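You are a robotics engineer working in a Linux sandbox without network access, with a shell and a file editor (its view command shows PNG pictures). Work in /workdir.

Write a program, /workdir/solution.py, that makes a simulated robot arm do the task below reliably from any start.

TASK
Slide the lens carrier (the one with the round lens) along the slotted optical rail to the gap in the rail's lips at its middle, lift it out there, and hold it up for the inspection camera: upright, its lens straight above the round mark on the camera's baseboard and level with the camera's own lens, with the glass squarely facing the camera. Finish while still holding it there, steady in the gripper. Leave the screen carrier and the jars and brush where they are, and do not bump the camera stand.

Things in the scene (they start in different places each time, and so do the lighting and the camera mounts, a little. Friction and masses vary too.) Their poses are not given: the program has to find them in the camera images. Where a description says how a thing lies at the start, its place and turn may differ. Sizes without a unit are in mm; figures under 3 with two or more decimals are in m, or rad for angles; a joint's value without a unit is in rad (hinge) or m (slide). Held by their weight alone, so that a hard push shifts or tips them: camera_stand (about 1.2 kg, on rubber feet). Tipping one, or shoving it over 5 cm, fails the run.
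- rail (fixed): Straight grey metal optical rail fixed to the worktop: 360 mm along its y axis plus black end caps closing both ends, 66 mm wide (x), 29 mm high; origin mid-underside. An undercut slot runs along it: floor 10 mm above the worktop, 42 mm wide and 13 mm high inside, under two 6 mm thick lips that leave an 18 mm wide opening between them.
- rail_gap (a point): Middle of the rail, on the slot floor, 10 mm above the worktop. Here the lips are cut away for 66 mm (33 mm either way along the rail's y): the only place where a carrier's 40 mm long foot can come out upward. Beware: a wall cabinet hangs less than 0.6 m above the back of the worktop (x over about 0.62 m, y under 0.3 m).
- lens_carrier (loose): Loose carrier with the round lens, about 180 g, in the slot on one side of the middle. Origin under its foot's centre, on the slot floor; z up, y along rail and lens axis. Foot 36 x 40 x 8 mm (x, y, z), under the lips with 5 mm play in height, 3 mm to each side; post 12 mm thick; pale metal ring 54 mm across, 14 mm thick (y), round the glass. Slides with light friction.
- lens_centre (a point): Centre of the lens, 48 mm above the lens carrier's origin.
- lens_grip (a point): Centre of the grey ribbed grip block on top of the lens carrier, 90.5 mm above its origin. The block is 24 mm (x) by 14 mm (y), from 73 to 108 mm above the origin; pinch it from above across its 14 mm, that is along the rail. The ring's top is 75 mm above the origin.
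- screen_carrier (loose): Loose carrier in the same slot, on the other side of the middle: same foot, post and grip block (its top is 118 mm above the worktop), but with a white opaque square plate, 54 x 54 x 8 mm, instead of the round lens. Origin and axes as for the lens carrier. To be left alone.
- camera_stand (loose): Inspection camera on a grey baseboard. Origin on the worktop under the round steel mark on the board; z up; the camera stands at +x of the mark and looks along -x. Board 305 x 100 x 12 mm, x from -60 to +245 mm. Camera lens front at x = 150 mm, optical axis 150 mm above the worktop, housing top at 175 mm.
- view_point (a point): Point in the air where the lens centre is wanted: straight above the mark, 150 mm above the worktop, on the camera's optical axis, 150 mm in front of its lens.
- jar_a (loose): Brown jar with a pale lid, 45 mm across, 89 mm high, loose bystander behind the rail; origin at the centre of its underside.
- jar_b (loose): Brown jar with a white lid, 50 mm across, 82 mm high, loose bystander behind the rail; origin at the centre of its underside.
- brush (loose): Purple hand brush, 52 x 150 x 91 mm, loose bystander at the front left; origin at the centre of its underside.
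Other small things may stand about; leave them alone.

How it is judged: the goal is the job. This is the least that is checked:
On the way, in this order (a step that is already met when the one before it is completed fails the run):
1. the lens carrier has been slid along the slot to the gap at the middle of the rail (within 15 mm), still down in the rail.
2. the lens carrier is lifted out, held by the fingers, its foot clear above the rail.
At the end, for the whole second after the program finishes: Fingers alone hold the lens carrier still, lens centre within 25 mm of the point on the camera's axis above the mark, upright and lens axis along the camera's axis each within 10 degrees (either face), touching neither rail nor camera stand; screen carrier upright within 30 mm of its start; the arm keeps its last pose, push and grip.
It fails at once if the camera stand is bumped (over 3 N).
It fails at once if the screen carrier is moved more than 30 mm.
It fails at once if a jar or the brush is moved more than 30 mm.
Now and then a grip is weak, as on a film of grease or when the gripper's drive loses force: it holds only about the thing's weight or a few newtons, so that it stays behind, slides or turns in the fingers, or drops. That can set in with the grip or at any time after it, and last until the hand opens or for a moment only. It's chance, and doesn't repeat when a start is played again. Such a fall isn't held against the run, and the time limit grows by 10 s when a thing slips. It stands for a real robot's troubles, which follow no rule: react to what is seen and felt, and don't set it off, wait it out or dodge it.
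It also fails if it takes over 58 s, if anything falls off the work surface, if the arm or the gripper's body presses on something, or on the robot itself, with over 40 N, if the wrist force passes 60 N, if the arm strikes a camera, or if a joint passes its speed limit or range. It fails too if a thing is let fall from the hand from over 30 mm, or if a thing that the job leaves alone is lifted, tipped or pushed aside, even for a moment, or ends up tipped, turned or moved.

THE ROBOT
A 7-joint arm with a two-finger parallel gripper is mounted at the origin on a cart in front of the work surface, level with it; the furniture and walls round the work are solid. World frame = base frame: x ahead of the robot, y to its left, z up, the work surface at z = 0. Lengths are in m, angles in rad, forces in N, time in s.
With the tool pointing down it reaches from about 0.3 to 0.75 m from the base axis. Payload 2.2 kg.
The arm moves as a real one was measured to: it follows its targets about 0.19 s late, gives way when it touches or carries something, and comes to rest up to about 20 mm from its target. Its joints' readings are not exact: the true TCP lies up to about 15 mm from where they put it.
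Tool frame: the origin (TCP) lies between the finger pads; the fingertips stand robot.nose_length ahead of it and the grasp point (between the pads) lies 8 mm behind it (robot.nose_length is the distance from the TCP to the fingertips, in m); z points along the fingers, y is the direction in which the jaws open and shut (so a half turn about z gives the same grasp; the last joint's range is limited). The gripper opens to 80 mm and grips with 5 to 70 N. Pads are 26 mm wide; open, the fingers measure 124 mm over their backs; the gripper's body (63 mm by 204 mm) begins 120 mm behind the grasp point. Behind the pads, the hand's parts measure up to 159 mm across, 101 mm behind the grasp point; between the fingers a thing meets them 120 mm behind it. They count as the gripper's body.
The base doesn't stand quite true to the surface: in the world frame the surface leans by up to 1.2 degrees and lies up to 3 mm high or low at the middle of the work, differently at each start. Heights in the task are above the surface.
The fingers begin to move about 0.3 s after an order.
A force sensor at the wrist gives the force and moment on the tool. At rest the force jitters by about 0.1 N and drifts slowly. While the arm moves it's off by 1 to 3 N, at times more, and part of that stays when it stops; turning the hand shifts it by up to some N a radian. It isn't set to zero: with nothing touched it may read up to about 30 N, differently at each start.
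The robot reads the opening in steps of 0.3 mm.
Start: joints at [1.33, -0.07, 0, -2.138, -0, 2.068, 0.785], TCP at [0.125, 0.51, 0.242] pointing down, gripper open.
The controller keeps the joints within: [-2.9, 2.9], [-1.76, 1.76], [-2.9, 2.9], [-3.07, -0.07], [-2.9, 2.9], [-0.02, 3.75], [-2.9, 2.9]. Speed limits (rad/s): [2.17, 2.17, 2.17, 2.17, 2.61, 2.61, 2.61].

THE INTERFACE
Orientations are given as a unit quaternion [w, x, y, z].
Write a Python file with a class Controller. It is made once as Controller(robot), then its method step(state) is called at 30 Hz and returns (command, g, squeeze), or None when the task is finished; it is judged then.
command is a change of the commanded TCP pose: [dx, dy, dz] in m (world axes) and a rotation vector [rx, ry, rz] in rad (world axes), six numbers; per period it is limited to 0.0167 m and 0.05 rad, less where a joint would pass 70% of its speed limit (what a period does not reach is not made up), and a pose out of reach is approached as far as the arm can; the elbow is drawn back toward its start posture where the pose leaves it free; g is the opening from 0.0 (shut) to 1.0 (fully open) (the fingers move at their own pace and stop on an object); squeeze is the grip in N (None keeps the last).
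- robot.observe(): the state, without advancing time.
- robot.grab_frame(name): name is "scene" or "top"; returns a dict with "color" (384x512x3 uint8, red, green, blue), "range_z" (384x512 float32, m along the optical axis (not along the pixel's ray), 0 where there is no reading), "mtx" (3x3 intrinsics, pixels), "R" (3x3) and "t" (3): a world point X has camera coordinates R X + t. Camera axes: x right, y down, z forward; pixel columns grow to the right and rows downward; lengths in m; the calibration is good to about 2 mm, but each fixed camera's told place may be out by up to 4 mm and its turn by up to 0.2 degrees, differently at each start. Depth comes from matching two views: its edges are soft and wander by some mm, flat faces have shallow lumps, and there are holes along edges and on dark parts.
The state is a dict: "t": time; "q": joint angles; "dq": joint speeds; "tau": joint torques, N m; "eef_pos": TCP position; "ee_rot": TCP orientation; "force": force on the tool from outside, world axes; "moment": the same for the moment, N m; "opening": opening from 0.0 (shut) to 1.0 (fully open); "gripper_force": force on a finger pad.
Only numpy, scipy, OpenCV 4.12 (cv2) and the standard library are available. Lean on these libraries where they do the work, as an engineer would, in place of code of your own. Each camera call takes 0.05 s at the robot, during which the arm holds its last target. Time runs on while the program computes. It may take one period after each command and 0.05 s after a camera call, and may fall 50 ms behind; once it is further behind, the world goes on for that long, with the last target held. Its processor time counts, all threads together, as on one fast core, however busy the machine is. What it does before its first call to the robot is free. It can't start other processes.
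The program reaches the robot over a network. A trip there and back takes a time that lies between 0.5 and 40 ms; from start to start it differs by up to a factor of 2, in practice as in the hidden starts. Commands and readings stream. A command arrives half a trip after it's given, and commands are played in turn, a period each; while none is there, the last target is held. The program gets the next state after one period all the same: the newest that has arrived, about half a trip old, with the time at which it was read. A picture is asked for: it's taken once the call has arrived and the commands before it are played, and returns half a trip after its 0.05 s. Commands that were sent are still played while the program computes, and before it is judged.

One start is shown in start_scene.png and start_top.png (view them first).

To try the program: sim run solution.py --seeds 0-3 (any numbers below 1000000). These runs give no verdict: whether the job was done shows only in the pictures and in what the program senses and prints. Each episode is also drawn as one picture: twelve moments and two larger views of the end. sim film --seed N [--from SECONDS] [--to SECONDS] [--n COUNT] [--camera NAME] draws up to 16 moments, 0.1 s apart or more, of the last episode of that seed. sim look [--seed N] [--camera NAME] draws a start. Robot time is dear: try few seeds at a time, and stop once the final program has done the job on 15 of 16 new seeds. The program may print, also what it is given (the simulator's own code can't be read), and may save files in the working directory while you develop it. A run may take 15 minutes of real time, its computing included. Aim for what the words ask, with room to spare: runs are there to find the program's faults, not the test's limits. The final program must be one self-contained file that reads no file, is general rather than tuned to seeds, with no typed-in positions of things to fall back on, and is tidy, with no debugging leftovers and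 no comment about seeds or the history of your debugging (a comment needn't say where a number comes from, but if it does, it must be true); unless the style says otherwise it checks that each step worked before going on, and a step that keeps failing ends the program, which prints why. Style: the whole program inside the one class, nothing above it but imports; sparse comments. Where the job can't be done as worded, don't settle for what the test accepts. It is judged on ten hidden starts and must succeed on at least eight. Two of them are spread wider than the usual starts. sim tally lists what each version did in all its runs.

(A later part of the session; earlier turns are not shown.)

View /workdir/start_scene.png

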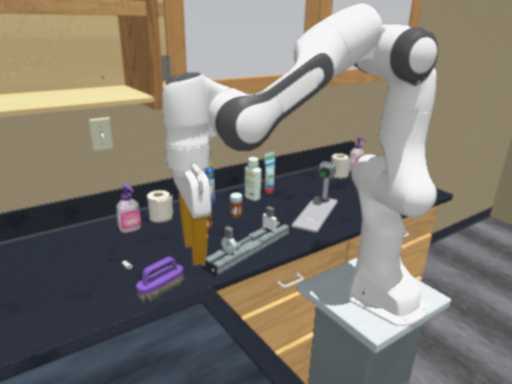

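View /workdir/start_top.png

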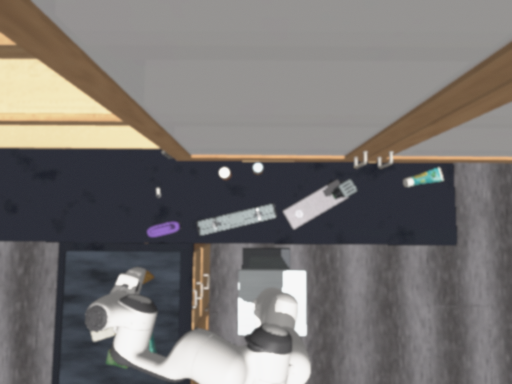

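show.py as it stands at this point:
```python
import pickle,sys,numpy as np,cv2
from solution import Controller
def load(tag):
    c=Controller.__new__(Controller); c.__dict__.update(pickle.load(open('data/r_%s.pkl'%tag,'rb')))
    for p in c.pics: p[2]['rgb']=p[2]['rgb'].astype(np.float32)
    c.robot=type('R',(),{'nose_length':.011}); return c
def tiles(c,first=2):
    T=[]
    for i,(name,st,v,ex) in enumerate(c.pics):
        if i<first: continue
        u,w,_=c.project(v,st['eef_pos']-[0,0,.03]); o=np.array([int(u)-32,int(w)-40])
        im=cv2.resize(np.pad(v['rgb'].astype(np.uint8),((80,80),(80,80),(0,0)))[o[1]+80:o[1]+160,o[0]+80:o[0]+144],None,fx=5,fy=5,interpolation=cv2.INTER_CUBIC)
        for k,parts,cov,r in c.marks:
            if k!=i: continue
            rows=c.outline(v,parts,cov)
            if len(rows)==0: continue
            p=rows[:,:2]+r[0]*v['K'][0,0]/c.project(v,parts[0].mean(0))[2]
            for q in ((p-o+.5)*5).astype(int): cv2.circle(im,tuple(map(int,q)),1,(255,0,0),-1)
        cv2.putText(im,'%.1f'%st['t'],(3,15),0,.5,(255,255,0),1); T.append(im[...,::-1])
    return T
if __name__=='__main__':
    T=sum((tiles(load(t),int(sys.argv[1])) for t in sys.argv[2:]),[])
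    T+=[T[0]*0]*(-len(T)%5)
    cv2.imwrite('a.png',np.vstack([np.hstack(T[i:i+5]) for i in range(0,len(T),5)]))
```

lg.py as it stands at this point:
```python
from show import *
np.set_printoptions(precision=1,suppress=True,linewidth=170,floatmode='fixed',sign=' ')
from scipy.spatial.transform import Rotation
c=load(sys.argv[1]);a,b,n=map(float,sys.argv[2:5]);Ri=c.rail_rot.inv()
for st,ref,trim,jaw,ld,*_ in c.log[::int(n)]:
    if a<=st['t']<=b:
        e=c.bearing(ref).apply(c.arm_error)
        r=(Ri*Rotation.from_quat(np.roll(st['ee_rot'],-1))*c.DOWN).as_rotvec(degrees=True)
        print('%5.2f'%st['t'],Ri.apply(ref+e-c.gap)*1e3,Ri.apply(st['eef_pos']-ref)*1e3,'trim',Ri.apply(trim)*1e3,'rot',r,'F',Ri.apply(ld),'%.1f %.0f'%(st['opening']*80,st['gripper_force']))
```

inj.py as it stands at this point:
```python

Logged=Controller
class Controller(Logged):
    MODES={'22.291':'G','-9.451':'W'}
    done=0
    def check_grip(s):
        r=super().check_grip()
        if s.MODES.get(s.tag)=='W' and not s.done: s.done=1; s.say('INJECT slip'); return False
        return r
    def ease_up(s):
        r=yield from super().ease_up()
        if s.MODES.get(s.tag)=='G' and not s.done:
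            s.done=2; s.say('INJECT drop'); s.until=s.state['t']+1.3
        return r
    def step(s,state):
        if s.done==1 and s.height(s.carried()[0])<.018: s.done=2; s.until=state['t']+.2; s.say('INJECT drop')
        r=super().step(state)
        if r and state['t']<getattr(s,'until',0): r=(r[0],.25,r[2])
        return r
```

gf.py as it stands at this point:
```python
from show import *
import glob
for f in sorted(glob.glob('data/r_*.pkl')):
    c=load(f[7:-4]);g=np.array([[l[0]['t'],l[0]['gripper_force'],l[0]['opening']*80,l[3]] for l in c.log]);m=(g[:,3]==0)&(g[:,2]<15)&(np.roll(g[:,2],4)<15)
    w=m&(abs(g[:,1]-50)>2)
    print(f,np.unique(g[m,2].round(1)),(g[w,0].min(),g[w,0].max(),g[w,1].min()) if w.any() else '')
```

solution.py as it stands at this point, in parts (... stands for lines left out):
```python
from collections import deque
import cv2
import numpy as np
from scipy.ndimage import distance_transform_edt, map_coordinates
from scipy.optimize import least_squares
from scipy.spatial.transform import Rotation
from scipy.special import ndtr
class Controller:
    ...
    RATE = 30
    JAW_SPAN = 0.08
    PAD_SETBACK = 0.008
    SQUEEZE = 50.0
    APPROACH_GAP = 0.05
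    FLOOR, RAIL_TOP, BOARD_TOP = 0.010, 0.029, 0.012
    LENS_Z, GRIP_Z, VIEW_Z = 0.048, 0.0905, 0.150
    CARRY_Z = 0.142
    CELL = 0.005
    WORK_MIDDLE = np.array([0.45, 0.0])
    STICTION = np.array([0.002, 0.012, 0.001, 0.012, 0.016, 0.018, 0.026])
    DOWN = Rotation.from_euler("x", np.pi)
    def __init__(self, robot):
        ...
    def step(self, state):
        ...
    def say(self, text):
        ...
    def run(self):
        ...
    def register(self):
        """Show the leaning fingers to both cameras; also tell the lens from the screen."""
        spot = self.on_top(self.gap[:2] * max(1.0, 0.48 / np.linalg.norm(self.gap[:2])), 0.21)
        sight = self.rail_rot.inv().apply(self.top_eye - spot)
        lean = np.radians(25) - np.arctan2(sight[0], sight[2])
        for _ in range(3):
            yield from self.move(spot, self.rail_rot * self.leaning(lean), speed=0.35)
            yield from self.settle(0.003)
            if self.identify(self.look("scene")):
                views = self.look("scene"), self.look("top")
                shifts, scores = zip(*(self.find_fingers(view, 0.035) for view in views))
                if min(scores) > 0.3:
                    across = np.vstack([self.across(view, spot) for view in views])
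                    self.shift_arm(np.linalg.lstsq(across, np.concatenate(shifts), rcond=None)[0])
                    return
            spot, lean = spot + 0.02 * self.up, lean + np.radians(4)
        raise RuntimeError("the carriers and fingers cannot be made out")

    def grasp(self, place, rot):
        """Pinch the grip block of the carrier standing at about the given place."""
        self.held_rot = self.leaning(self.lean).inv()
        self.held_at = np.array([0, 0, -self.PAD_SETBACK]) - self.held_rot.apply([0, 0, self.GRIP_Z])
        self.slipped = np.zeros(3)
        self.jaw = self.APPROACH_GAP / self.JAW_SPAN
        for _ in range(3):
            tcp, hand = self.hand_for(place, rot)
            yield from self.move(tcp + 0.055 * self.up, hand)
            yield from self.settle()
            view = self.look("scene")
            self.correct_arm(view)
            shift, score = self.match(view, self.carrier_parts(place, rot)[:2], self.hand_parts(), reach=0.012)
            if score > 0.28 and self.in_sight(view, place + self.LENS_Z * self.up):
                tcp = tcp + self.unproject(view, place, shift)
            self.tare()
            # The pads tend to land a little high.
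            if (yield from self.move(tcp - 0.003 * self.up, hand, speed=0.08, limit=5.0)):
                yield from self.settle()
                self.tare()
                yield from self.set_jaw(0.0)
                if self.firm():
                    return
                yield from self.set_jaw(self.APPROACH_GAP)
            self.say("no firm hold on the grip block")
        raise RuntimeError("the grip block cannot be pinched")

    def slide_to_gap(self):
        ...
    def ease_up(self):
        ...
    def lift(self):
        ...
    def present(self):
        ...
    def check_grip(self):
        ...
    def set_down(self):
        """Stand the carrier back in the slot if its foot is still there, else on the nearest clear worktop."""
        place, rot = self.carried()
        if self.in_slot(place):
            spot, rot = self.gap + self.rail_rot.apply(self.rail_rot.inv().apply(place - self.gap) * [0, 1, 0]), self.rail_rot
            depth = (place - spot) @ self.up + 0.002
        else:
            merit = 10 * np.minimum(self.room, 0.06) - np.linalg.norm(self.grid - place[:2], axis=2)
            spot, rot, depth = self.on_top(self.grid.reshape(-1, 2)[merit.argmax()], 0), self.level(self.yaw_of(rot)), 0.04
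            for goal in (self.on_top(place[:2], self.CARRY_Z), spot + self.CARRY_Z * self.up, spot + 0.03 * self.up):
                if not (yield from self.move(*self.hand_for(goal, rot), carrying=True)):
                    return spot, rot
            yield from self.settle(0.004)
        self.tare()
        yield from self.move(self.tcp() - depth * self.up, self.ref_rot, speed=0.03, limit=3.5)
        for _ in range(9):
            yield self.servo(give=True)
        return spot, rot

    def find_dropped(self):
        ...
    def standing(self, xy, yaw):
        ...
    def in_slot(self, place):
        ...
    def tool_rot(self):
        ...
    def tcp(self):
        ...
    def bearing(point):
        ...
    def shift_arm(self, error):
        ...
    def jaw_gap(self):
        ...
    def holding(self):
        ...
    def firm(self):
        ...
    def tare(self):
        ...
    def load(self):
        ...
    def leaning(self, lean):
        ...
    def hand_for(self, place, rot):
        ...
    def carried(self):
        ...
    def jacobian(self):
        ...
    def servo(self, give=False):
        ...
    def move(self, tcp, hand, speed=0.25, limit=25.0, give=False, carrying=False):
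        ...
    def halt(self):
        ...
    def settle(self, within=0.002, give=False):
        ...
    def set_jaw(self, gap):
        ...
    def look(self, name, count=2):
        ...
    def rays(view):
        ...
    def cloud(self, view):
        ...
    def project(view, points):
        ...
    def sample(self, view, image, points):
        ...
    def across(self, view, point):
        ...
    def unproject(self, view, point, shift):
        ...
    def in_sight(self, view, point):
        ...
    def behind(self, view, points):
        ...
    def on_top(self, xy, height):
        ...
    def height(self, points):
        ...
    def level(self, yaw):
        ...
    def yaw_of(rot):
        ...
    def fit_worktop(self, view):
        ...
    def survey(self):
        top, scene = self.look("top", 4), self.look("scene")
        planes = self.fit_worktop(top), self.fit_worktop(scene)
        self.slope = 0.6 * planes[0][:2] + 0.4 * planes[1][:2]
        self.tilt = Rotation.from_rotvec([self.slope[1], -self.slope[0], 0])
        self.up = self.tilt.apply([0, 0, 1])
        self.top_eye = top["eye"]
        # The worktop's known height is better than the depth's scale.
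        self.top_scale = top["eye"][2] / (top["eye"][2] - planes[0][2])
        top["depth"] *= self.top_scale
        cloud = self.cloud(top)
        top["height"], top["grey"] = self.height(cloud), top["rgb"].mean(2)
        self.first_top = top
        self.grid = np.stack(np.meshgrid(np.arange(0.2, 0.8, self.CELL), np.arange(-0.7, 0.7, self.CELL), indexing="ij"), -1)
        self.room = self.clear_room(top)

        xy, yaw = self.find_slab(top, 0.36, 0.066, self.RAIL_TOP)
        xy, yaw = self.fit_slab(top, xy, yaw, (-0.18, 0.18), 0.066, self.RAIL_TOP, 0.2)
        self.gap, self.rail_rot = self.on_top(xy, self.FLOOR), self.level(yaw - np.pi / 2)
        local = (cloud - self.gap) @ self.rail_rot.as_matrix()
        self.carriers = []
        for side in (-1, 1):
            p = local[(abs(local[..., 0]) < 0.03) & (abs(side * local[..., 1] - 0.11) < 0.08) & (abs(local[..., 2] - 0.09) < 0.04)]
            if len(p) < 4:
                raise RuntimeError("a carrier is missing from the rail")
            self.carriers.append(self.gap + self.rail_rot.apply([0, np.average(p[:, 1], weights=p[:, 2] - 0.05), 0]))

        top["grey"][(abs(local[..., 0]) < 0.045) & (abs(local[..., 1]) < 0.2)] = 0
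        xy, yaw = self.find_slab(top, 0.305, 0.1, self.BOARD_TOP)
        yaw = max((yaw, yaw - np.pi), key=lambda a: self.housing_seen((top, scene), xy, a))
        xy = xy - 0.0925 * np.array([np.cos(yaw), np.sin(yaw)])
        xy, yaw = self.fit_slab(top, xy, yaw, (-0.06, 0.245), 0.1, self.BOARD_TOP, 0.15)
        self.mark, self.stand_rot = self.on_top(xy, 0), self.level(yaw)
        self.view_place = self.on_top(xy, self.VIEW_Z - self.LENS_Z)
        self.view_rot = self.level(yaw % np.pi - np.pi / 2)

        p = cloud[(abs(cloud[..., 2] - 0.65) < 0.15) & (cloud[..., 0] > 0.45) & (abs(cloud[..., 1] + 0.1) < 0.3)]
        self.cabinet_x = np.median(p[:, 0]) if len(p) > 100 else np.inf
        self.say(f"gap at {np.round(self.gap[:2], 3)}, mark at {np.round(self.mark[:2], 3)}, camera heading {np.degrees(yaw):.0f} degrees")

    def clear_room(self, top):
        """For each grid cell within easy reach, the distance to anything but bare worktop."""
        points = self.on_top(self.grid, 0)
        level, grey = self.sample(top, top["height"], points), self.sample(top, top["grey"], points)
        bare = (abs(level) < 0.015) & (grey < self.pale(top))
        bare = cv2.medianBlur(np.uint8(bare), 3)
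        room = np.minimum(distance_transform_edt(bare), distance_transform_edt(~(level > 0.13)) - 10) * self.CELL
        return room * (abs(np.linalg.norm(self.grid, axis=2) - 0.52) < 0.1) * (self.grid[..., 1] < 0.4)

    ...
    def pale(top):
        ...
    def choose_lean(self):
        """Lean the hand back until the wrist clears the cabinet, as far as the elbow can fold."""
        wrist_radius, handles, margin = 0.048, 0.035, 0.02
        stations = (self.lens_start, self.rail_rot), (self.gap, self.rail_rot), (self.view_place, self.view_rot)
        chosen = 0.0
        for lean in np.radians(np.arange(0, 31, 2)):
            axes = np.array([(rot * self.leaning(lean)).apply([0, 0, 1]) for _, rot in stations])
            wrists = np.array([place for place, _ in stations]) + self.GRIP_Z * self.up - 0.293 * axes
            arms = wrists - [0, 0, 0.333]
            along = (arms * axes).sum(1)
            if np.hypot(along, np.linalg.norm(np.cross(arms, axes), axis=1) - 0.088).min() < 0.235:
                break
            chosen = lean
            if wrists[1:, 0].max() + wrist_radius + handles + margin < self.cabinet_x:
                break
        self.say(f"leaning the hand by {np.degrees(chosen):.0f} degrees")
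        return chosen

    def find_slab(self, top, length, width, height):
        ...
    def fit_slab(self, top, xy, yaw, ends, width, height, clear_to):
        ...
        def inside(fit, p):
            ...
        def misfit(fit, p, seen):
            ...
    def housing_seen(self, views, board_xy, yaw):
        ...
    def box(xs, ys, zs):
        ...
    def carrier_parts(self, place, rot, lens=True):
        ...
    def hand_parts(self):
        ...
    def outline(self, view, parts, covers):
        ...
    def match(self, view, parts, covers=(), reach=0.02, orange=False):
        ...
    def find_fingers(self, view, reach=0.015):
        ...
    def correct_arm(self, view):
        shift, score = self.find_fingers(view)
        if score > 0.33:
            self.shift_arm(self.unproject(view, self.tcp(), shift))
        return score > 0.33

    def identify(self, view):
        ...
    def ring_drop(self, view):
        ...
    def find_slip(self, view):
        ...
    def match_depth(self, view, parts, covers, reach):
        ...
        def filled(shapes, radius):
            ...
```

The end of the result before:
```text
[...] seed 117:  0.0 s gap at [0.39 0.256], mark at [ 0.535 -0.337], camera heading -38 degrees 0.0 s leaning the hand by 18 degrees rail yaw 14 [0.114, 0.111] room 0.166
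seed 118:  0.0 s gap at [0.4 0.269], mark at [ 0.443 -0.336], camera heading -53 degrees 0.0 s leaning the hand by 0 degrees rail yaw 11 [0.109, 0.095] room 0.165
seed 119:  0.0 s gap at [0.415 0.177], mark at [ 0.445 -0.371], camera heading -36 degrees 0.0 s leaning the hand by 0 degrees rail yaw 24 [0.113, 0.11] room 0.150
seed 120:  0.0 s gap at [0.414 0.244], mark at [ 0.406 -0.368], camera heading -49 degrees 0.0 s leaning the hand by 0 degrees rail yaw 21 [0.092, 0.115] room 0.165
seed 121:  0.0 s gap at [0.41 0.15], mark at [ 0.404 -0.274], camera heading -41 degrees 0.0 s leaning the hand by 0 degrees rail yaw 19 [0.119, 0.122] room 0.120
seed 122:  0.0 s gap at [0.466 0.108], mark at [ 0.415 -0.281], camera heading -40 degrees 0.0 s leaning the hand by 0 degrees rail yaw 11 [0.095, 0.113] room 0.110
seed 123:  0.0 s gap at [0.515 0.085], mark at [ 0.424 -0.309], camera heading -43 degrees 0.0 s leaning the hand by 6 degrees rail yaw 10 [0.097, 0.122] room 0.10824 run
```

```bash
cd /workdir; python3 show.py 9 -9.451; python3 lg.py -9.451 20 30 8
```

View /workdir/a.png

```text
20.25 [100.2  -8.0 103.7] [-0.4 -2.0 -4.2] trim [  6.8   1.5  14.1] rot [-0.1  0.4 -0.3] F [ 0.6 -0.1 -1.3] 11.9 50
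20.52 [100.2  -8.0 103.1] [ 1.2  0.6 -2.5] trim [  6.6   1.7  15.7] rot [ 0.0  0.0 -0.1] F [-0.1  0.2  0.1] 11.9 50
20.78 [100.2  -8.0  99.9] [ 1.2  1.3  1.1] trim [  6.1   1.3  16.7] rot [ 0.1 -0.0  0.0] F [-0.1  0.2  0.2] 11.9 50
21.05 [100.3  -8.1  94.2] [ 0.9  1.3  6.6] trim [  5.7   0.8  16.9] rot [ 0.1  0.0  0.0] F [-0.2  0.2  0.1] 11.9 50
21.32 [100.4  -8.2  86.8] [-0.1  0.2 11.9] trim [  5.5   0.5  16.0] rot [ 0.0  0.2 -0.1] F [-0.3  0.4  0.5] 11.9 50
21.58 [100.5  -8.3  78.8] [-0.7 -1.4 11.0] trim [  5.7   0.9  15.0] rot [-0.1  0.4 -0.1] F [-0.2 -0.2  0.3] 11.9 50
21.85 [100.6  -8.4  71.1] [-0.8 -0.3  9.0] trim [  5.9   1.2  14.7] rot [-0.1  0.3 -0.0] F [-0.0  0.1  0.2] 11.9 50
22.12 [100.7  -8.5  64.9] [ 0.4  0.3  9.7] trim [  6.0   1.1  14.4] rot [ 0.0  0.1  0.0] F [-0.2  0.1  1.8] 19.6 0
22.38 [101.6  -8.4  73.4] [ 0.0  0.0 -0.0] trim [  5.8   1.1  14.3] rot [ 0.0 -0.1 -0.0] F [-1.2 -0.1  5.6] 11.6 50
22.65 [101.6  -8.4  73.4] [ 4.0  0.5  6.4] trim [  5.6   1.1  14.3] rot [ 0.2 -0.8 -0.1] F [-0.0  0.2  0.1] 11.6 50
22.92 [101.6  -8.4  73.4] [ 4.7  0.8  8.3] trim [  5.6   1.1  14.3] rot [ 0.3 -0.9 -0.1] F [-0.2  0.0 -0.0] 11.9 30
23.18 [101.6  -8.4  73.4] [  5.6   1.2  10.3] trim [  5.6   1.1  14.3] rot [ 0.3 -1.1 -0.0] F [-0.1  0.2  1.8] 34.9 0
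23.45 [101.6  -8.4  73.4] [  5.9   1.1  10.9] trim [  5.6   1.1  14.3] rot [ 0.3 -1.2 -0.1] F [-0.1  0.1  1.8] 49.9 0
23.72 [101.3  -8.4  77.8] [ 6.2  1.1  6.5] trim [  4.2   0.8  11.6] rot [ 0.3 -1.2 -0.1] F [-0.2  0.1  1.9] 49.9 0
23.98 [99.8 -8.2 98.5] [  7.3   1.5 -12.1] trim [ 2.8  0.5  9.3] rot [ 0.4 -1.1 -0.0] F [-0.1 -0.0  1.3] 49.9 0
24.25 [ 98.2  -8.0 120.5] [  6.9   3.1 -17.7] trim [ 2.1  0.2  8.5] rot [ 0.4 -0.9  0.2] F [ 1.0 -0.3  3.8] 49.9 0
24.52 [ 97.8  -8.0 126.8] [  1.6   7.1 -12.7] trim [ 1.7 -0.7  8.8] rot [ 0.5 -0.6  0.6] F [-0.2  0.1  1.8] 49.9 0
24.78 [ 97.8  -8.0 126.8] [ 2.5  7.2  8.9] trim [ 1.1 -3.5  7.0] rot [ 0.7 -1.3  0.6] F [-0.0  0.2  3.0] 49.9 0
25.05 [ 97.8  -8.0 126.8] [  1.2   5.4  10.0] trim [ 0.4 -6.0  2.7] rot [ 0.5 -1.1  0.7] F [ 0.2  0.2  2.2] 49.9 0
25.32 [ 97.8  -8.0 126.8] [-2.3  2.5  6.3] trim [ 0.8 -7.5 -0.7] rot [ 0.1 -0.5  0.8] F [-0.1  0.2  2.1] 49.9 0
25.58 [ 97.8  -8.0 126.8] [-3.4  1.9  4.1] trim [ 2.0 -8.3 -2.6] rot [-0.0 -0.2  0.6] F [-0.2  0.2  2.0] 49.9 0
25.85 [ 97.8  -8.0 126.8] [-3.6  1.7  3.6] trim [ 3.4 -9.0 -4.1] rot [-0.0 -0.2  0.1] F [-0.1  0.3  2.3] 49.9 0
26.28 [ 97.9  -7.8 123.8] [-3.8  1.4  6.3] trim [ 4.9 -9.7 -5.5] rot [-0.0 -0.2  0.0] F [-0.1  0.0  0.0] 49.9 0
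26.55 [ 98.4  -6.6 108.5] [-2.2  0.7 20.5] trim [  5.9 -10.1  -6.7] rot [ 0.0 -0.5  0.0] F [-0.4 -0.0  0.1] 49.9 0
26.82 [99.0 -5.0 87.3] [-4.9 -4.2 16.0] trim [  6.1 -10.2  -7.0] rot [-0.2  0.6 -0.2] F [-0.0 -0.1  0.6] 49.9 0
27.08 [99.5 -3.8 70.8] [ -7.1 -12.4  -4.5] trim [ 6.9 -9.1 -4.5] rot [-0.6  2.2 -0.9] F [-0.3 -0.2 -0.8] 49.9 0
27.35 [99.6 -3.5 66.5] [ -4.9 -12.3 -12.4] trim [ 8.2 -6.4  0.6] rot [-0.6  2.0 -0.8] F [-0.3 -0.2 -0.7] 49.9 0
27.62 [99.6 -3.5 66.5] [ 3.4 -9.5 -7.8] trim [ 8.7 -2.2  6.0] rot [-0.3  0.8 -0.7] F [-0.1 -0.3 -0.8] 49.9 0
27.88 [99.6 -3.5 66.5] [10.0 -4.4  2.9] trim [ 5.4  0.4  6.6] rot [ 0.0 -0.3 -0.4] F [ 0.2 -0.1  0.2] 49.9 0
28.15 [99.6 -3.5 66.5] [10.0 -1.2  4.5] trim [ 1.3  1.3  5.0] rot [ 0.1 -0.5 -0.2] F [-0.2  0.0 -0.2] 49.9 0
28.42 [99.6 -3.5 66.5] [ 8.0 -0.1  3.2] trim [-2.4  1.5  3.4] rot [ 0.1 -0.3 -0.2] F [-0.0 -0.0 -0.2] 49.9 0
28.68 [99.6 -3.5 66.5] [ 4.4 -0.0  0.6] trim [-4.8  1.5  2.7] rot [-0.0  0.1 -0.1] F [-0.1 -0.0 -0.3] 49.9 0
28.95 [99.6 -3.5 66.5] [ 1.8 -0.1 -0.1] trim [-5.3  1.5  2.7] rot [-0.1  0.2 -0.1] F [-0.1  0.1  0.0] 49.9 0
29.22 [99.6 -3.5 66.5] [ 1.0 -0.1  0.3] trim [-5.3  1.5  2.7] rot [-0.1  0.2 -0.1] F [-0.0  0.0 -0.1] 45.9 0
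29.48 [99.6 -3.5 66.5] [ 0.9 -0.1  0.3] trim [-5.3  1.5  2.7] rot [-0.1  0.2 -0.1] F [ 0.1  0.1  0.0] 20.5 0
29.75 [99.6 -3.5 66.7] [ 1.0  0.0  0.2] trim [-5.4  1.5  2.7] rot [-0.1  0.2 -0.1] F [ 0.1  0.1  0.1] 11.9 50
```

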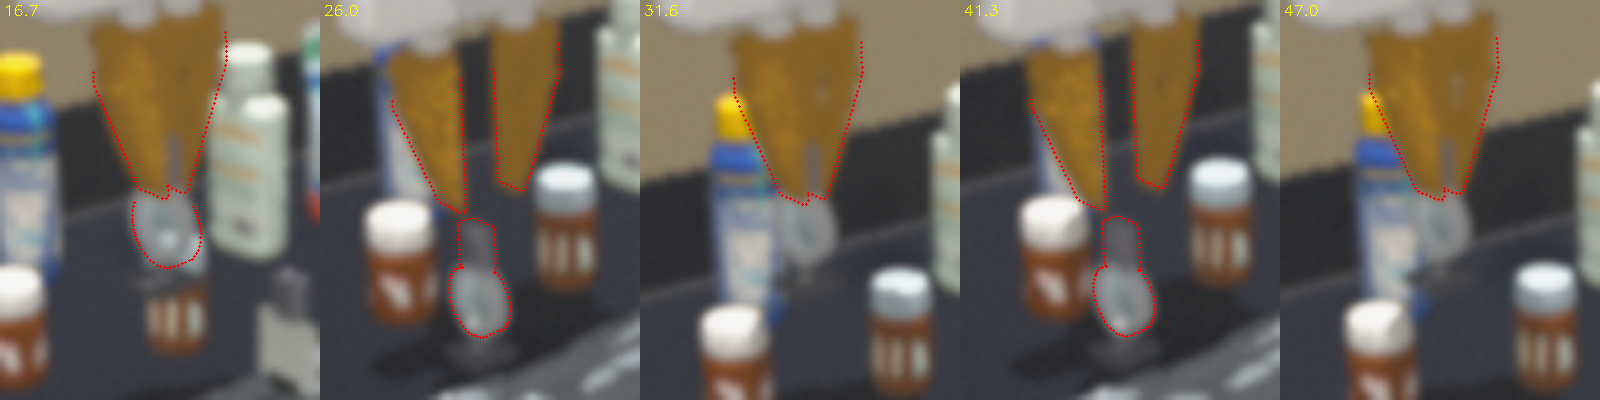

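```bash
cd /workdir; python3 - <<'E'
s=open('solution.py').read()
def rep(a,b):
    global s
    assert s.count(a)==1,a
    s=s.replace(a,b)
rep('''                if self.firm():
                    return
''','''                if self.firm():
                    self.faltered = False
                    return
''')
rep('''            merit = 10 * np.minimum(self.room, 0.06) - np.linalg.norm(self.grid - place[:2], axis=2)
''','''            wrists = self.grid - self.WRIST_SETBACK * self.tool_rot().apply([0, 0, 1])[:2]
            reachable = (wrists[..., 0] < self.wrist_limit) & (np.linalg.norm(wrists, axis=2) > 0.36)
            merit = 10 * np.minimum(self.room, 0.06) * reachable - np.linalg.norm(self.grid - place[:2], axis=2)
''')
rep('''        self.cabinet_x = np.median(p[:, 0]) if len(p) > 100 else np.inf
''','''        wrist_radius, handles, margin = 0.048, 0.035, 0.02
        self.wrist_limit = np.median(p[:, 0]) - handles - wrist_radius - margin if len(p) > 100 else np.inf
''')
rep('''        p = cloud[(abs(cloud[..., 2] - 0.65)''','''        # The cabinet's doors, at the height of the wrist.
        p = cloud[(abs(cloud[..., 2] - 0.65)''')
rep('''        wrist_radius, handles, margin = 0.048, 0.035, 0.02
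        stations''','        stations')
rep('.max() + wrist_radius + handles + margin < self.cabinet_x','.max() < self.wrist_limit')
rep('- 0.293 * axes','- self.WRIST_SETBACK * axes')
rep('    SQUEEZE =','    WRIST_SETBACK = 0.293\n    SQUEEZE =')
rep('''room * (abs(np.linalg.norm(self.grid, axis=2) - 0.52) < 0.1) * (self.grid[..., 1] < 0.4)''','''room * (np.linalg.norm(self.grid, axis=2) < 0.62) * (self.grid[..., 0] > 0.33)''')
rep('''        if score > 0.33:
            self.shift_arm(self.unproject(view, self.tcp(), shift))
        return score > 0.33''','''        if score > 0.23:
            self.shift_arm(self.unproject(view, self.tcp(), shift))
        return score > 0.23''')
rep('min(scores) > 0.3','min(scores) > 0.25')
open('solution.py','w').write(s)
s=open('inj.py').read()
s=s.replace("s.until=state['t']+.2;","s.until=state['t']+1.2;").replace("'22.291':'G',","").replace("<.018","<.024")
s=s.replace("    def step(s,state):","""    def set_down(s):
        r=yield from super().set_down(); print('spot',r[0]); 
        for _ in range(12): yield np.zeros(6)
        return r
    def step(s,state):""")
open('inj.py','w').write(s)
E
rm data/r_*; cat solution.py devtail.py inj.py > dev.py; sim run dev.py --seeds 18,7,112,117,106
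cat > tr.py <<'E'
from show import *
import glob
for f in sorted(glob.glob('data/r_*.pkl')):
    c=load(f[7:-4]);T=np.array([l[2] for l in c.log])*1e3;q=np.array([l[0]['q'] for l in c.log])
    print(f,'trim',T.min(0).round(),T.max(0).round(),'q4min %.2f q6 %.2f %.2f q7 %.2f %.2f'%(q[:,3].min(),q[:,5].min(),q[:,5].max(),q[:,6].min(),q[:,6].max()))
E
python3 tr.py
```

```text
seed 18: ran (39.16 s, 0.74 s of it while the program computed)
  peaks (forces smoothed over 0.04 s; joint_speed as a share of its limit): {'wrist_N': 2.77, 'joint_speed': 0.39}
  printed:
    tag -9.451
      0.0 s  gap at [0.442 0.191], mark at [ 0.452 -0.211], camera heading -36 degrees
      5.4 s  leaning the hand by 0 degrees
     13.9 s  slid to 1 mm from the gap's middle
          slip [ 1.6 -0.   4.3]
     16.9 s  INJECT slip
     22.1 s  INJECT drop
    spot [ 0.35        0.17       -0.00111021]
          slip [-3.5 -0.  -1.1]
          slip [-1.5  0.   0.4]
     37.4 s  lens is 3 mm and 0.2 degrees from its mark
     37.8 s  holding the lens before the camera
seed 7: ran (22.8 s, 0.52 s of it while the program computed)
  peaks (forces smoothed over 0.04 s; joint_speed as a share of its limit): {'wrist_N': 2.71, 'joint_speed': 0.39}
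  printed:
    tag 4.727
      0.0 s  gap at [0.469 0.107], mark at [ 0.549 -0.258], camera heading -43 degrees
      4.4 s  leaning the hand by 20 degrees
     13.1 s  slid to 0 mm from the gap's middle
          slip [-1.2 -0.   2.8]
          slip [0.4 0.  1.5]
     21.1 s  lens is 4 mm and 1.0 degrees from its mark
     21.5 s  holding the lens before the camera
seed 112: ran (34.58 s, 0.71 s of it while the program computed)
  peaks (forces smoothed over 0.04 s; joint_speed as a share of its limit): {'wrist_N': 2.6, 'joint_speed': 0.47}
  printed:
    tag 21.602
      0.0 s  gap at [0.443 0.174], mark at [ 0.526 -0.286], camera heading -35 degrees
      5.4 s  leaning the hand by 16 degrees
     13.6 s  slid to 1 mm from the gap's middle
     15.4 s  the grip is weak
    spot [0.44266398 0.17275448 0.00827919]
     24.1 s  slid to 2 mm from the gap's middle
          slip [ 3.8  0.  -4.2]
          slip [ 2.3 -0.   1.5]
     32.8 s  lens is 5 mm and 1.0 degrees from its mark
     33.2 s  holding the lens before the camera
seed 117: ran (25.89 s, 0.82 s of it while the program computed)
  peaks (forces smoothed over 0.04 s; joint_speed as a share of its limit): {'wrist_N': 3.24, 'joint_speed': 0.4}
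  printed:
    tag -11.056
      0.0 s  gap at [0.39  0.256], mark at [ 0.535 -0.337], camera heading -38 degrees
      4.4 s  leaning the hand by 18 degrees
     14.0 s  slid to 3 mm from the gap's middle
          slip [-0.3 -0.  -2.6]
          slip [1.5 0.  2.9]
     24.1 s  lens is 6 mm and 0.4 degrees from its mark
     24.6 s  holding the lens before the camera
seed 106: ran (24.56 s, 0.55 s of it while the program computed)
  peaks (forces smoothed over 0.04 s; joint_speed as a share of its limit): {'wrist_N': 3.03, 'joint_speed': 0.35}
  printed:
    tag 1.676
      0.0 s  gap at [0.509 0.234], mark at [ 0.351 -0.35 ], camera heading -65 degrees
      4.1 s  leaning the hand by 8 degrees
     12.8 s  slid to 1 mm from the gap's middle
          slip [ 1.8  0.  -1.8]
     22.8 s  the carrier is out of sight; the grip has stayed firm
     22.8 s  lens is 3 mm and 0.4 degrees from its mark
     23.2 s  holding the lens before the camera
seed 7 drawn, picture: /workdir/pics/film_65_7.png
seed 18 drawn, picture: /workdir/pics/film_65_18.png
seed 106 drawn, picture: /workdir/pics/film_65_106.png
seed 112 drawn, picture: /workdir/pics/film_65_112.png
seed 117 drawn, picture: /workdir/pics/film_65_117.png
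5 run
data/r_-11.056.pkl trim [-2. -2. -0.] [ 6.  4. 15.] q4min -2.84 q6 1.90 2.98 q7 -1.08 1.49
data/r_-9.451.pkl trim [-3. -3. -1.] [ 5.  4. 11.] q4min -2.83 q6 2.07 2.83 q7 -0.59 1.50
data/r_1.676.pkl trim [-3. -3. -0.] [ 5.  2. 12.] q4min -2.67 q6 2.07 2.95 q7 -0.62 1.57
data/r_21.602.pkl trim [-3. -2. -0.] [ 6.  2. 14.] q4min -2.82 q6 2.02 2.94 q7 -1.05 1.50
data/r_4.727.pkl trim [-2. -2. -1.] [ 5.  4. 14.] q4min -2.86 q6 2.07 3.05 q7 -0.94 0.98
```

View /workdir/pics/film_65_7.png

```bash
cd /workdir; python3 lg.py 4.727 15 22 8; python3 gf.py; cat solution.py | sed -n 1,290p
```

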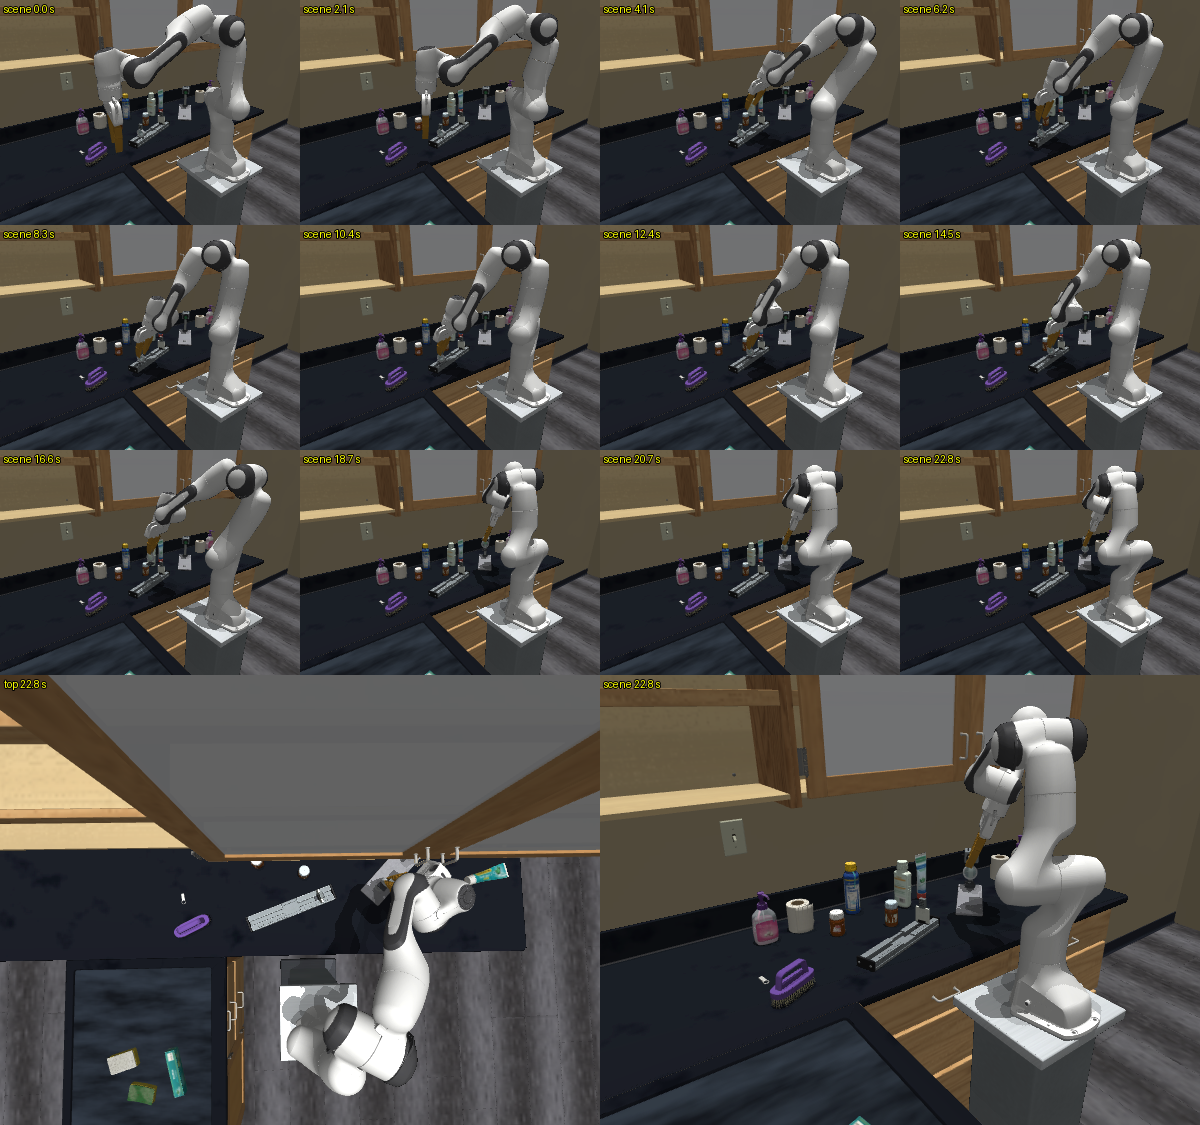

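```text
15.09 [   2.7    4.6  159.6] [ -3.8   2.8 -43.4] trim [ 1.0  0.3  7.3] rot [  0.6 -19.2   0.1] F [-0.2 -0.5 -2.1] 11.9 50
15.36 [   2.8    5.3  193.1] [  5.9   1.9 -29.5] trim [ 0.9  0.1  7.2] rot [  0.8 -20.6   0.2] F [ 0.4 -0.8 -1.7] 11.9 50
15.62 [   2.8    5.7  211.7] [  7.2   1.6 -11.2] trim [ 0.3 -0.1  6.2] rot [  0.9 -21.0   0.2] F [-0.2 -0.3 -1.5] 11.9 50
15.89 [   2.8    5.7  213.3] [ 4.7  1.6  3.8] trim [-1.0 -0.5  3.6] rot [  0.8 -21.0   0.1] F [ 0.1 -0.3 -1.3] 11.9 50
16.38 [   2.6    4.1  213.3] [-0.3  2.8  0.3] trim [-2.0 -1.1  1.6] rot [  0.5 -20.0   0.0] F [-0.2 -0.4 -1.8] 11.9 50
16.65 [  0.0 -14.7 213.2] [ 1.6 19.6 -0.4] trim [-1.8 -1.4  1.5] rot [  0.1 -19.9   0.4] F [ 0.0 -0.2 -1.7] 11.9 50
16.92 [ -5.2 -53.0 213.1] [ 3.6 39.7 -1.3] trim [-1.7 -1.5  1.5] rot [ -0.1 -19.9   2.0] F [ 0.3  0.5 -1.7] 11.9 50
17.18 [ -12.4 -106.3  212.9] [ 1.0 51.8 -6.3] trim [-1.6 -1.4  1.6] rot [  0.5 -19.4   4.3] F [ 0.2  0.2 -1.7] 11.9 50
17.45 [ -20.8 -168.3  212.7] [ 1.6 61.4 -6.3] trim [-1.6 -1.4  1.6] rot [  1.3 -19.5   8.0] F [ 0.3 -0.2 -1.7] 11.9 50
17.72 [ -29.4 -231.9  212.5] [ 0.9 63.8 -4.8] trim [-1.5 -1.3  1.7] rot [  2.3 -19.7  12.2] F [ 0.4 -0.3 -1.9] 11.9 50
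17.98 [ -37.3 -289.6  212.3] [-0.6 59.8 -3.4] trim [-1.4 -1.2  1.7] rot [  3.1 -19.9  16.6] F [ 0.6 -0.2 -2.0] 11.9 50
18.25 [ -43.4 -334.4  212.2] [-1.8 48.3 -2.2] trim [-1.3 -1.2  1.7] rot [  3.6 -19.9  20.5] F [ 0.5 -0.2 -1.7] 11.9 50
18.52 [ -47.1 -361.2  212.1] [-5.1 28.7 -2.9] trim [-1.1 -1.1  1.8] rot [  4.0 -19.5  23.5] F [ 0.3 -0.2 -1.6] 11.9 50
18.78 [ -47.9 -367.4  211.4] [-5.8  8.5 -4.6] trim [-0.3 -0.7  2.2] rot [  4.2 -19.0  25.4] F [ 0.5 -0.4 -1.8] 11.9 50
19.05 [ -48.0 -367.4  197.3] [-3.2  2.8  6.1] trim [ 1.0 -0.4  3.8] rot [  4.5 -18.9  26.1] F [ 0.4 -0.3 -1.7] 11.9 50
19.32 [ -48.0 -367.4  177.9] [-3.3  2.9 10.8] trim [ 1.5 -0.8  5.1] rot [  5.2 -18.7  26.1] F [ 0.5 -0.3 -1.5] 11.9 50
19.58 [ -48.0 -367.4  172.1] [-3.5  1.5 -4.3] trim [ 2.2 -1.2  7.6] rot [  5.4 -18.6  26.1] F [ 0.3  0.0 -2.3] 11.9 50
19.85 [ -48.0 -367.4  172.1] [-2.0  0.2 -8.6] trim [ 3.3 -1.6 11.9] rot [  5.2 -18.9  26.1] F [ 0.5  0.1 -2.0] 11.9 50
20.12 [ -48.0 -367.4  172.1] [ 1.2 -1.1 -0.3] trim [ 3.4 -1.3 14.2] rot [  4.6 -19.8  26.2] F [ 0.4  0.1 -1.9] 11.9 50
20.38 [ -48.0 -367.4  172.1] [ 3.9 -1.2  8.0] trim [ 2.2 -0.8 12.0] rot [  4.2 -20.7  26.3] F [ 0.5  0.2 -1.5] 11.9 50
20.65 [ -48.0 -367.4  172.1] [ 3.6 -0.0  6.8] trim [ 0.5 -0.6  9.0] rot [  4.4 -20.6  26.7] F [ 0.4 -0.1 -1.6] 11.9 50
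20.92 [ -48.0 -367.4  172.1] [-1.0  1.8  2.0] trim [ 0.1 -1.0  7.3] rot [  4.7 -19.7  27.3] F [ 0.5  0.2 -1.5] 11.9 50
21.41 [ -48.0 -367.4  172.1] [-2.6  1.1 -3.2] trim [ 0.4 -1.3  7.2] rot [  4.9 -19.6  27.3] F [ 0.2 -0.0 -1.7] 11.9 50
data/r_-11.056.pkl [11.6 11.9 12.2 12.5] (np.float64(10.6417), np.float64(14.5833), np.float64(24.265955874186602))
data/r_-9.451.pkl [11.6 11.9 13.8] (np.float64(22.45), np.float64(22.4833), np.float64(5.7735712240907056))
data/r_1.676.pkl [11.9] 
data/r_21.602.pkl [11.6 11.9 12.2] (np.float64(13.9917), np.float64(16.7083), np.float64(30.074055521488958))
data/r_4.727.pkl [11.9] 
from collections import deque

import cv2
import numpy as np
from scipy.ndimage import distance_transform_edt, map_coordinates
from scipy.optimize import least_squares
from scipy.spatial.transform import Rotation
from scipy.special import ndtr


class Controller:
    """Slides the lens carrier to the rail's gap, lifts it out and holds it before the camera.

    Places are kept in the top camera's version of the world. The scene camera and
    the arm's readings are both registered to it before the hand goes near anything.
    """

    RATE = 30
    JAW_SPAN = 0.08
    PAD_SETBACK = 0.008
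    WRIST_SETBACK = 0.293
    SQUEEZE = 50.0
    APPROACH_GAP = 0.05
    FLOOR, RAIL_TOP, BOARD_TOP = 0.010, 0.029, 0.012
    LENS_Z, GRIP_Z, VIEW_Z = 0.048, 0.0905, 0.150
    CARRY_Z = 0.142
    CELL = 0.005
    WORK_MIDDLE = np.array([0.45, 0.0])
    STICTION = np.array([0.002, 0.012, 0.001, 0.012, 0.016, 0.018, 0.026])
    DOWN = Rotation.from_euler("x", np.pi)

    def __init__(self, robot):
        self.robot = robot
        self.state = robot.observe()
        self.ref, self.ref_rot = self.state["eef_pos"].copy(), self.tool_rot()
        self.home = self.ref, self.ref_rot
        self.sent, self.sent_rot = self.ref, self.ref_rot
        self.trail = deque([(self.ref, self.ref_rot)], maxlen=5)
        self.due, self.due_rot = self.ref, self.ref_rot
        self.trim, self.trim_rot = np.zeros(3), np.zeros(3)
        self.aim, self.aim_rot = self.ref, self.ref_rot
        self.heading = np.zeros(7)
        self.force_zero = self.state["force"].copy()
        self.forces = deque(maxlen=5)
        self.arm_error = np.zeros(3)
        self.scene_error = np.zeros(3)
        self.jaw = 1.0
        self.faltered = False
        self.job = self.run()

    def step(self, state):
        self.state = state
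        self.forces.append(state["force"])
        self.faltered = self.faltered or not self.firm()
        try:
            return next(self.job), self.jaw, self.SQUEEZE
        except StopIteration:
            return None
        except RuntimeError as why:
            self.say(f"giving up: {why}")
            return None

    def say(self, text):
        print(f"{self.state['t']:5.1f} s  {text}")

    # ---- the job

    def run(self):
        self.survey()
        yield from self.register()
        self.lean = self.choose_lean()
        place, rot = self.lens_start, self.rail_rot
        for _ in range(4):
            yield from self.grasp(place, rot)
            free = True
            if self.in_slot(place):
                yield from self.slide_to_gap()
                free = yield from self.ease_up()
            if free and (yield from self.lift()) and (yield from self.present()):
                self.say("holding the lens before the camera")
                return
            if self.holding():
                place, rot = yield from self.set_down()
            if self.holding():
                yield from self.set_jaw(self.APPROACH_GAP)
            else:
                place, rot = yield from self.find_dropped()
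        raise RuntimeError("the carrier keeps slipping")

    def register(self):
        """Show the leaning fingers to both cameras; also tell the lens from the screen."""
        spot = self.on_top(self.gap[:2] * max(1.0, 0.48 / np.linalg.norm(self.gap[:2])), 0.21)
        sight = self.rail_rot.inv().apply(self.top_eye - spot)
        lean = np.radians(25) - np.arctan2(sight[0], sight[2])
        for _ in range(3):
            yield from self.move(spot, self.rail_rot * self.leaning(lean), speed=0.35)
            yield from self.settle(0.003)
            if self.identify(self.look("scene")):
                views = self.look("scene"), self.look("top")
                shifts, scores = zip(*(self.find_fingers(view, 0.035) for view in views))
                if min(scores) > 0.25:
                    across = np.vstack([self.across(view, spot) for view in views])
                    self.shift_arm(np.linalg.lstsq(across, np.concatenate(shifts), rcond=None)[0])
                    return
            spot, lean = spot + 0.02 * self.up, lean + np.radians(4)
        raise RuntimeError("the carriers and fingers cannot be made out")

    def grasp(self, place, rot):
        """Pinch the grip block of the carrier standing at about the given place."""
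        self.held_rot = self.leaning(self.lean).inv()
        self.held_at = np.array([0, 0, -self.PAD_SETBACK]) - self.held_rot.apply([0, 0, self.GRIP_Z])
        self.slipped = np.zeros(3)
        self.jaw = self.APPROACH_GAP / self.JAW_SPAN
        for _ in range(3):
            tcp, hand = self.hand_for(place, rot)
            yield from self.move(tcp + 0.055 * self.up, hand)
            yield from self.settle()
            view = self.look("scene")
            self.correct_arm(view)
            shift, score = self.match(view, self.carrier_parts(place, rot)[:2], self.hand_parts(), reach=0.012)
            if score > 0.28 and self.in_sight(view, place + self.LENS_Z * self.up):
                tcp = tcp + self.unproject(view, place, shift)
            self.tare()
            # The pads tend to land a little high.
            if (yield from self.move(tcp - 0.003 * self.up, hand, speed=0.08, limit=5.0)):
                yield from self.settle()
                self.tare()
                yield from self.set_jaw(0.0)
                if self.firm():
                    self.faltered = False
                    return
                yield from self.set_jaw(self.APPROACH_GAP)
            self.say("no firm hold on the grip block")
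        raise RuntimeError("the grip block cannot be pinched")

    def slide_to_gap(self):
        along = self.rail_rot.apply([0, 1, 0])
        tcp, hand = self.tcp() + 0.0015 * self.up, self.hand_for(self.gap, self.rail_rot)[1]
        left = (self.gap - self.carried()[0]) @ along
        for _ in range(4):
            if abs(left) > 0.003:
                tcp = tcp + ((self.tcp() - tcp) @ along + left) * along
                if not (yield from self.move(tcp, hand, speed=0.08, limit=15.0, give=True)):
                    self.say("the carrier binds in the slot")
                yield from self.settle(give=True)
            view, (place, rot) = self.look("scene"), self.carried()
            shift, score = self.match(view, self.carrier_parts(place, rot)[:1], self.hand_parts(), reach=0.012)
            if score > 0.25:
                # The arm's reading and the picture are about equally good along the rail.
                place = place + 0.5 * np.linalg.solve(self.across(view, place) @ np.c_[along, self.up], shift)[0] * along
            left = (self.gap - place) @ along
            if abs(left) < 0.006:
                self.say(f"slid to {abs(left) * 1e3:.0f} mm from the gap's middle")
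                return
        raise RuntimeError("the carrier does not reach the gap")

    def ease_up(self):
        """Raise the carrier a little, its foot still between the slot's walls, and see that it follows."""
        before = self.ring_drop(self.look("scene"))
        free = yield from self.move(self.tcp() + 0.009 * self.up, self.ref_rot, limit=8.0, give=True)
        yield from self.settle(0.004, give=True)
        after = self.ring_drop(self.look("scene"))
        stayed = None not in (before, after) and after - before > 0.005
        if stayed or not free or not self.firm():
            self.say("the carrier slid in the fingers" if stayed else "the grip is weak" if free else "the foot is caught")
            return False
        self.faltered = False
        return True

    def lift(self):
        tcp = self.tcp() + (self.CARRY_Z - self.height(self.carried()[0])) * self.up
        if not (yield from self.move(tcp, self.ref_rot, limit=12.0, give=True, carrying=True)):
            return False
        yield from self.settle(0.01)
        return self.check_grip()

    def present(self):
        tcp, hand = self.hand_for(self.view_place, self.view_rot)
        over = tcp + (self.CARRY_Z - self.VIEW_Z + self.LENS_Z) * self.up
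        if not (yield from self.move(over, hand, carrying=True)):
            return False
        for _ in range(4):
            if not (yield from self.move(*self.hand_for(self.view_place, self.view_rot), carrying=True)):
                return False
            yield from self.settle()
            if not self.check_grip():
                return False
            place, rot = self.carried()
            off, askew = np.linalg.norm(place - self.view_place), np.degrees((rot * self.view_rot.inv()).magnitude())
            self.say(f"lens is {off * 1e3:.0f} mm and {askew:.1f} degrees from its mark")
            if off < 0.007 and askew < 2:
                break
        if off > 0.015 or askew > 5:
            raise RuntimeError("the arm does not settle at the view point")
        for _ in range(6):
            yield np.zeros(6)
        return self.holding()

    def check_grip(self):
        """See how the carrier hangs in the fingers; where it cannot be seen, go by the feel of the grip."""
        for _ in range(2):
            if not self.holding():
                return False
            view = self.look("scene", 3)
            seen = self.in_sight(view, self.carried()[0] + self.LENS_Z * self.up) and self.correct_arm(view)
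            slip = self.find_slip(view) if seen else None
            if slip is None:
                self.say("the carrier is out of sight; the grip has " + ("faltered" if self.faltered else "stayed firm"))
                return not self.faltered
            self.slipped, self.faltered = slip, False
            side, _, rise = self.held_rot.inv().apply(slip)
            if abs(side) < 0.01 and rise > -0.015:
                return True
        self.say("the carrier has slipped in the fingers")
        return False

    # ---- recovering from a slip

    def set_down(self):
        """Stand the carrier back in the slot if its foot is still there, else on the nearest clear worktop."""
        place, rot = self.carried()
        if self.in_slot(place):
            spot, rot = self.gap + self.rail_rot.apply(self.rail_rot.inv().apply(place - self.gap) * [0, 1, 0]), self.rail_rot
            depth = (place - spot) @ self.up + 0.002
        else:
            wrists = self.grid - self.WRIST_SETBACK * self.tool_rot().apply([0, 0, 1])[:2]
            reachable = (wrists[..., 0] < self.wrist_limit) & (np.linalg.norm(wrists, axis=2) > 0.36)
            merit = 10 * np.minimum(self.room, 0.06) * reachable - np.linalg.norm(self.grid - place[:2], axis=2)
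            spot, rot, depth = self.on_top(self.grid.reshape(-1, 2)[merit.argmax()], 0), self.level(self.yaw_of(rot)), 0.04
            for goal in (self.on_top(place[:2], self.CARRY_Z), spot + self.CARRY_Z * self.up, spot + 0.03 * self.up):
                if not (yield from self.move(*self.hand_for(goal, rot), carrying=True)):
                    return spot, rot
            yield from self.settle(0.004)
        self.tare()
        yield from self.move(self.tcp() - depth * self.up, self.ref_rot, speed=0.03, limit=3.5)
        for _ in range(9):
            yield self.servo(give=True)
        return spot, rot

    def find_dropped(self):
        """Clear the top camera's view and look for what was not there before."""
        self.say("the carrier has dropped")
        yaw = self.yaw_of(self.carried()[1])
        yield from self.set_jaw(self.APPROACH_GAP)
        yield from self.move(self.on_top(self.tcp()[:2], 0.23), self.ref_rot)
        yield from self.move(*self.home, speed=0.4)
        yield from self.settle(0.01)
        top = self.look("top", 4)
        top["depth"] *= self.top_scale
        cloud = self.cloud(top)
        heights = self.height(cloud)
        new = (heights - self.first_top["height"] > 0.035) & (abs(heights - 0.1) < 0.04) & (cloud[..., 0] > 0.3)
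        _, labels, stats, _ = cv2.connectedComponentsWithStats(np.uint8(new))
        if stats[1:, cv2.CC_STAT_AREA].max(initial=0) < 8:
            raise RuntimeError("the dropped carrier is not standing anywhere in sight")
        blob = labels == 1 + stats[1:, cv2.CC_STAT_AREA].argmax()
        return self.standing(np.average(cloud[blob][:, :2], 0, heights[blob] - 0.055), yaw)

    def standing(self, xy, yaw):
        """Pose of an upright carrier at xy: in the gap, or on the rail, the board or the worktop."""
        x, y, _ = self.rail_rot.inv().apply(self.on_top(xy, 0) - self.gap)
        if abs(x) < 0.008 and abs(y) < 0.02:
            return self.gap + self.rail_rot.apply([0, y, 0]), self.rail_rot
        on_rail = abs(x) < 0.033 and abs(y) < 0.19
        x, y, _ = self.stand_rot.inv().apply(self.on_top(xy, 0) - self.mark)
        on_board = -0.06 < x < 0.245 and abs(y) < 0.05
        return self.on_top(xy, self.RAIL_TOP if on_rail else self.BOARD_TOP if on_board else 0), self.level(yaw)

    def in_slot(self, place):
        x, y, z = self.rail_rot.inv().apply(place - self.gap)
        return abs(x) < 0.012 and abs(y) < 0.18 and z < 0.014

    # ---- the arm

    def tool_rot(self):
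        return Rotation.from_quat(np.roll(self.state["ee_rot"], -1))

    def tcp(self):
        return self.state["eef_pos"] + self.bearing(self.state["eef_pos"]).apply(self.arm_error)

    @staticmethod
    def bearing(point):
        """The error in the arm's readings turns with the arm about its base."""
        return Rotation.from_euler("z", np.arctan2(point[1], point[0]))

    def shift_arm(self, error):
        self.arm_error = self.arm_error + self.bearing(self.state["eef_pos"]).inv().apply(error)

    def jaw_gap(self):
        return self.state["opening"] * self.JAW_SPAN
```

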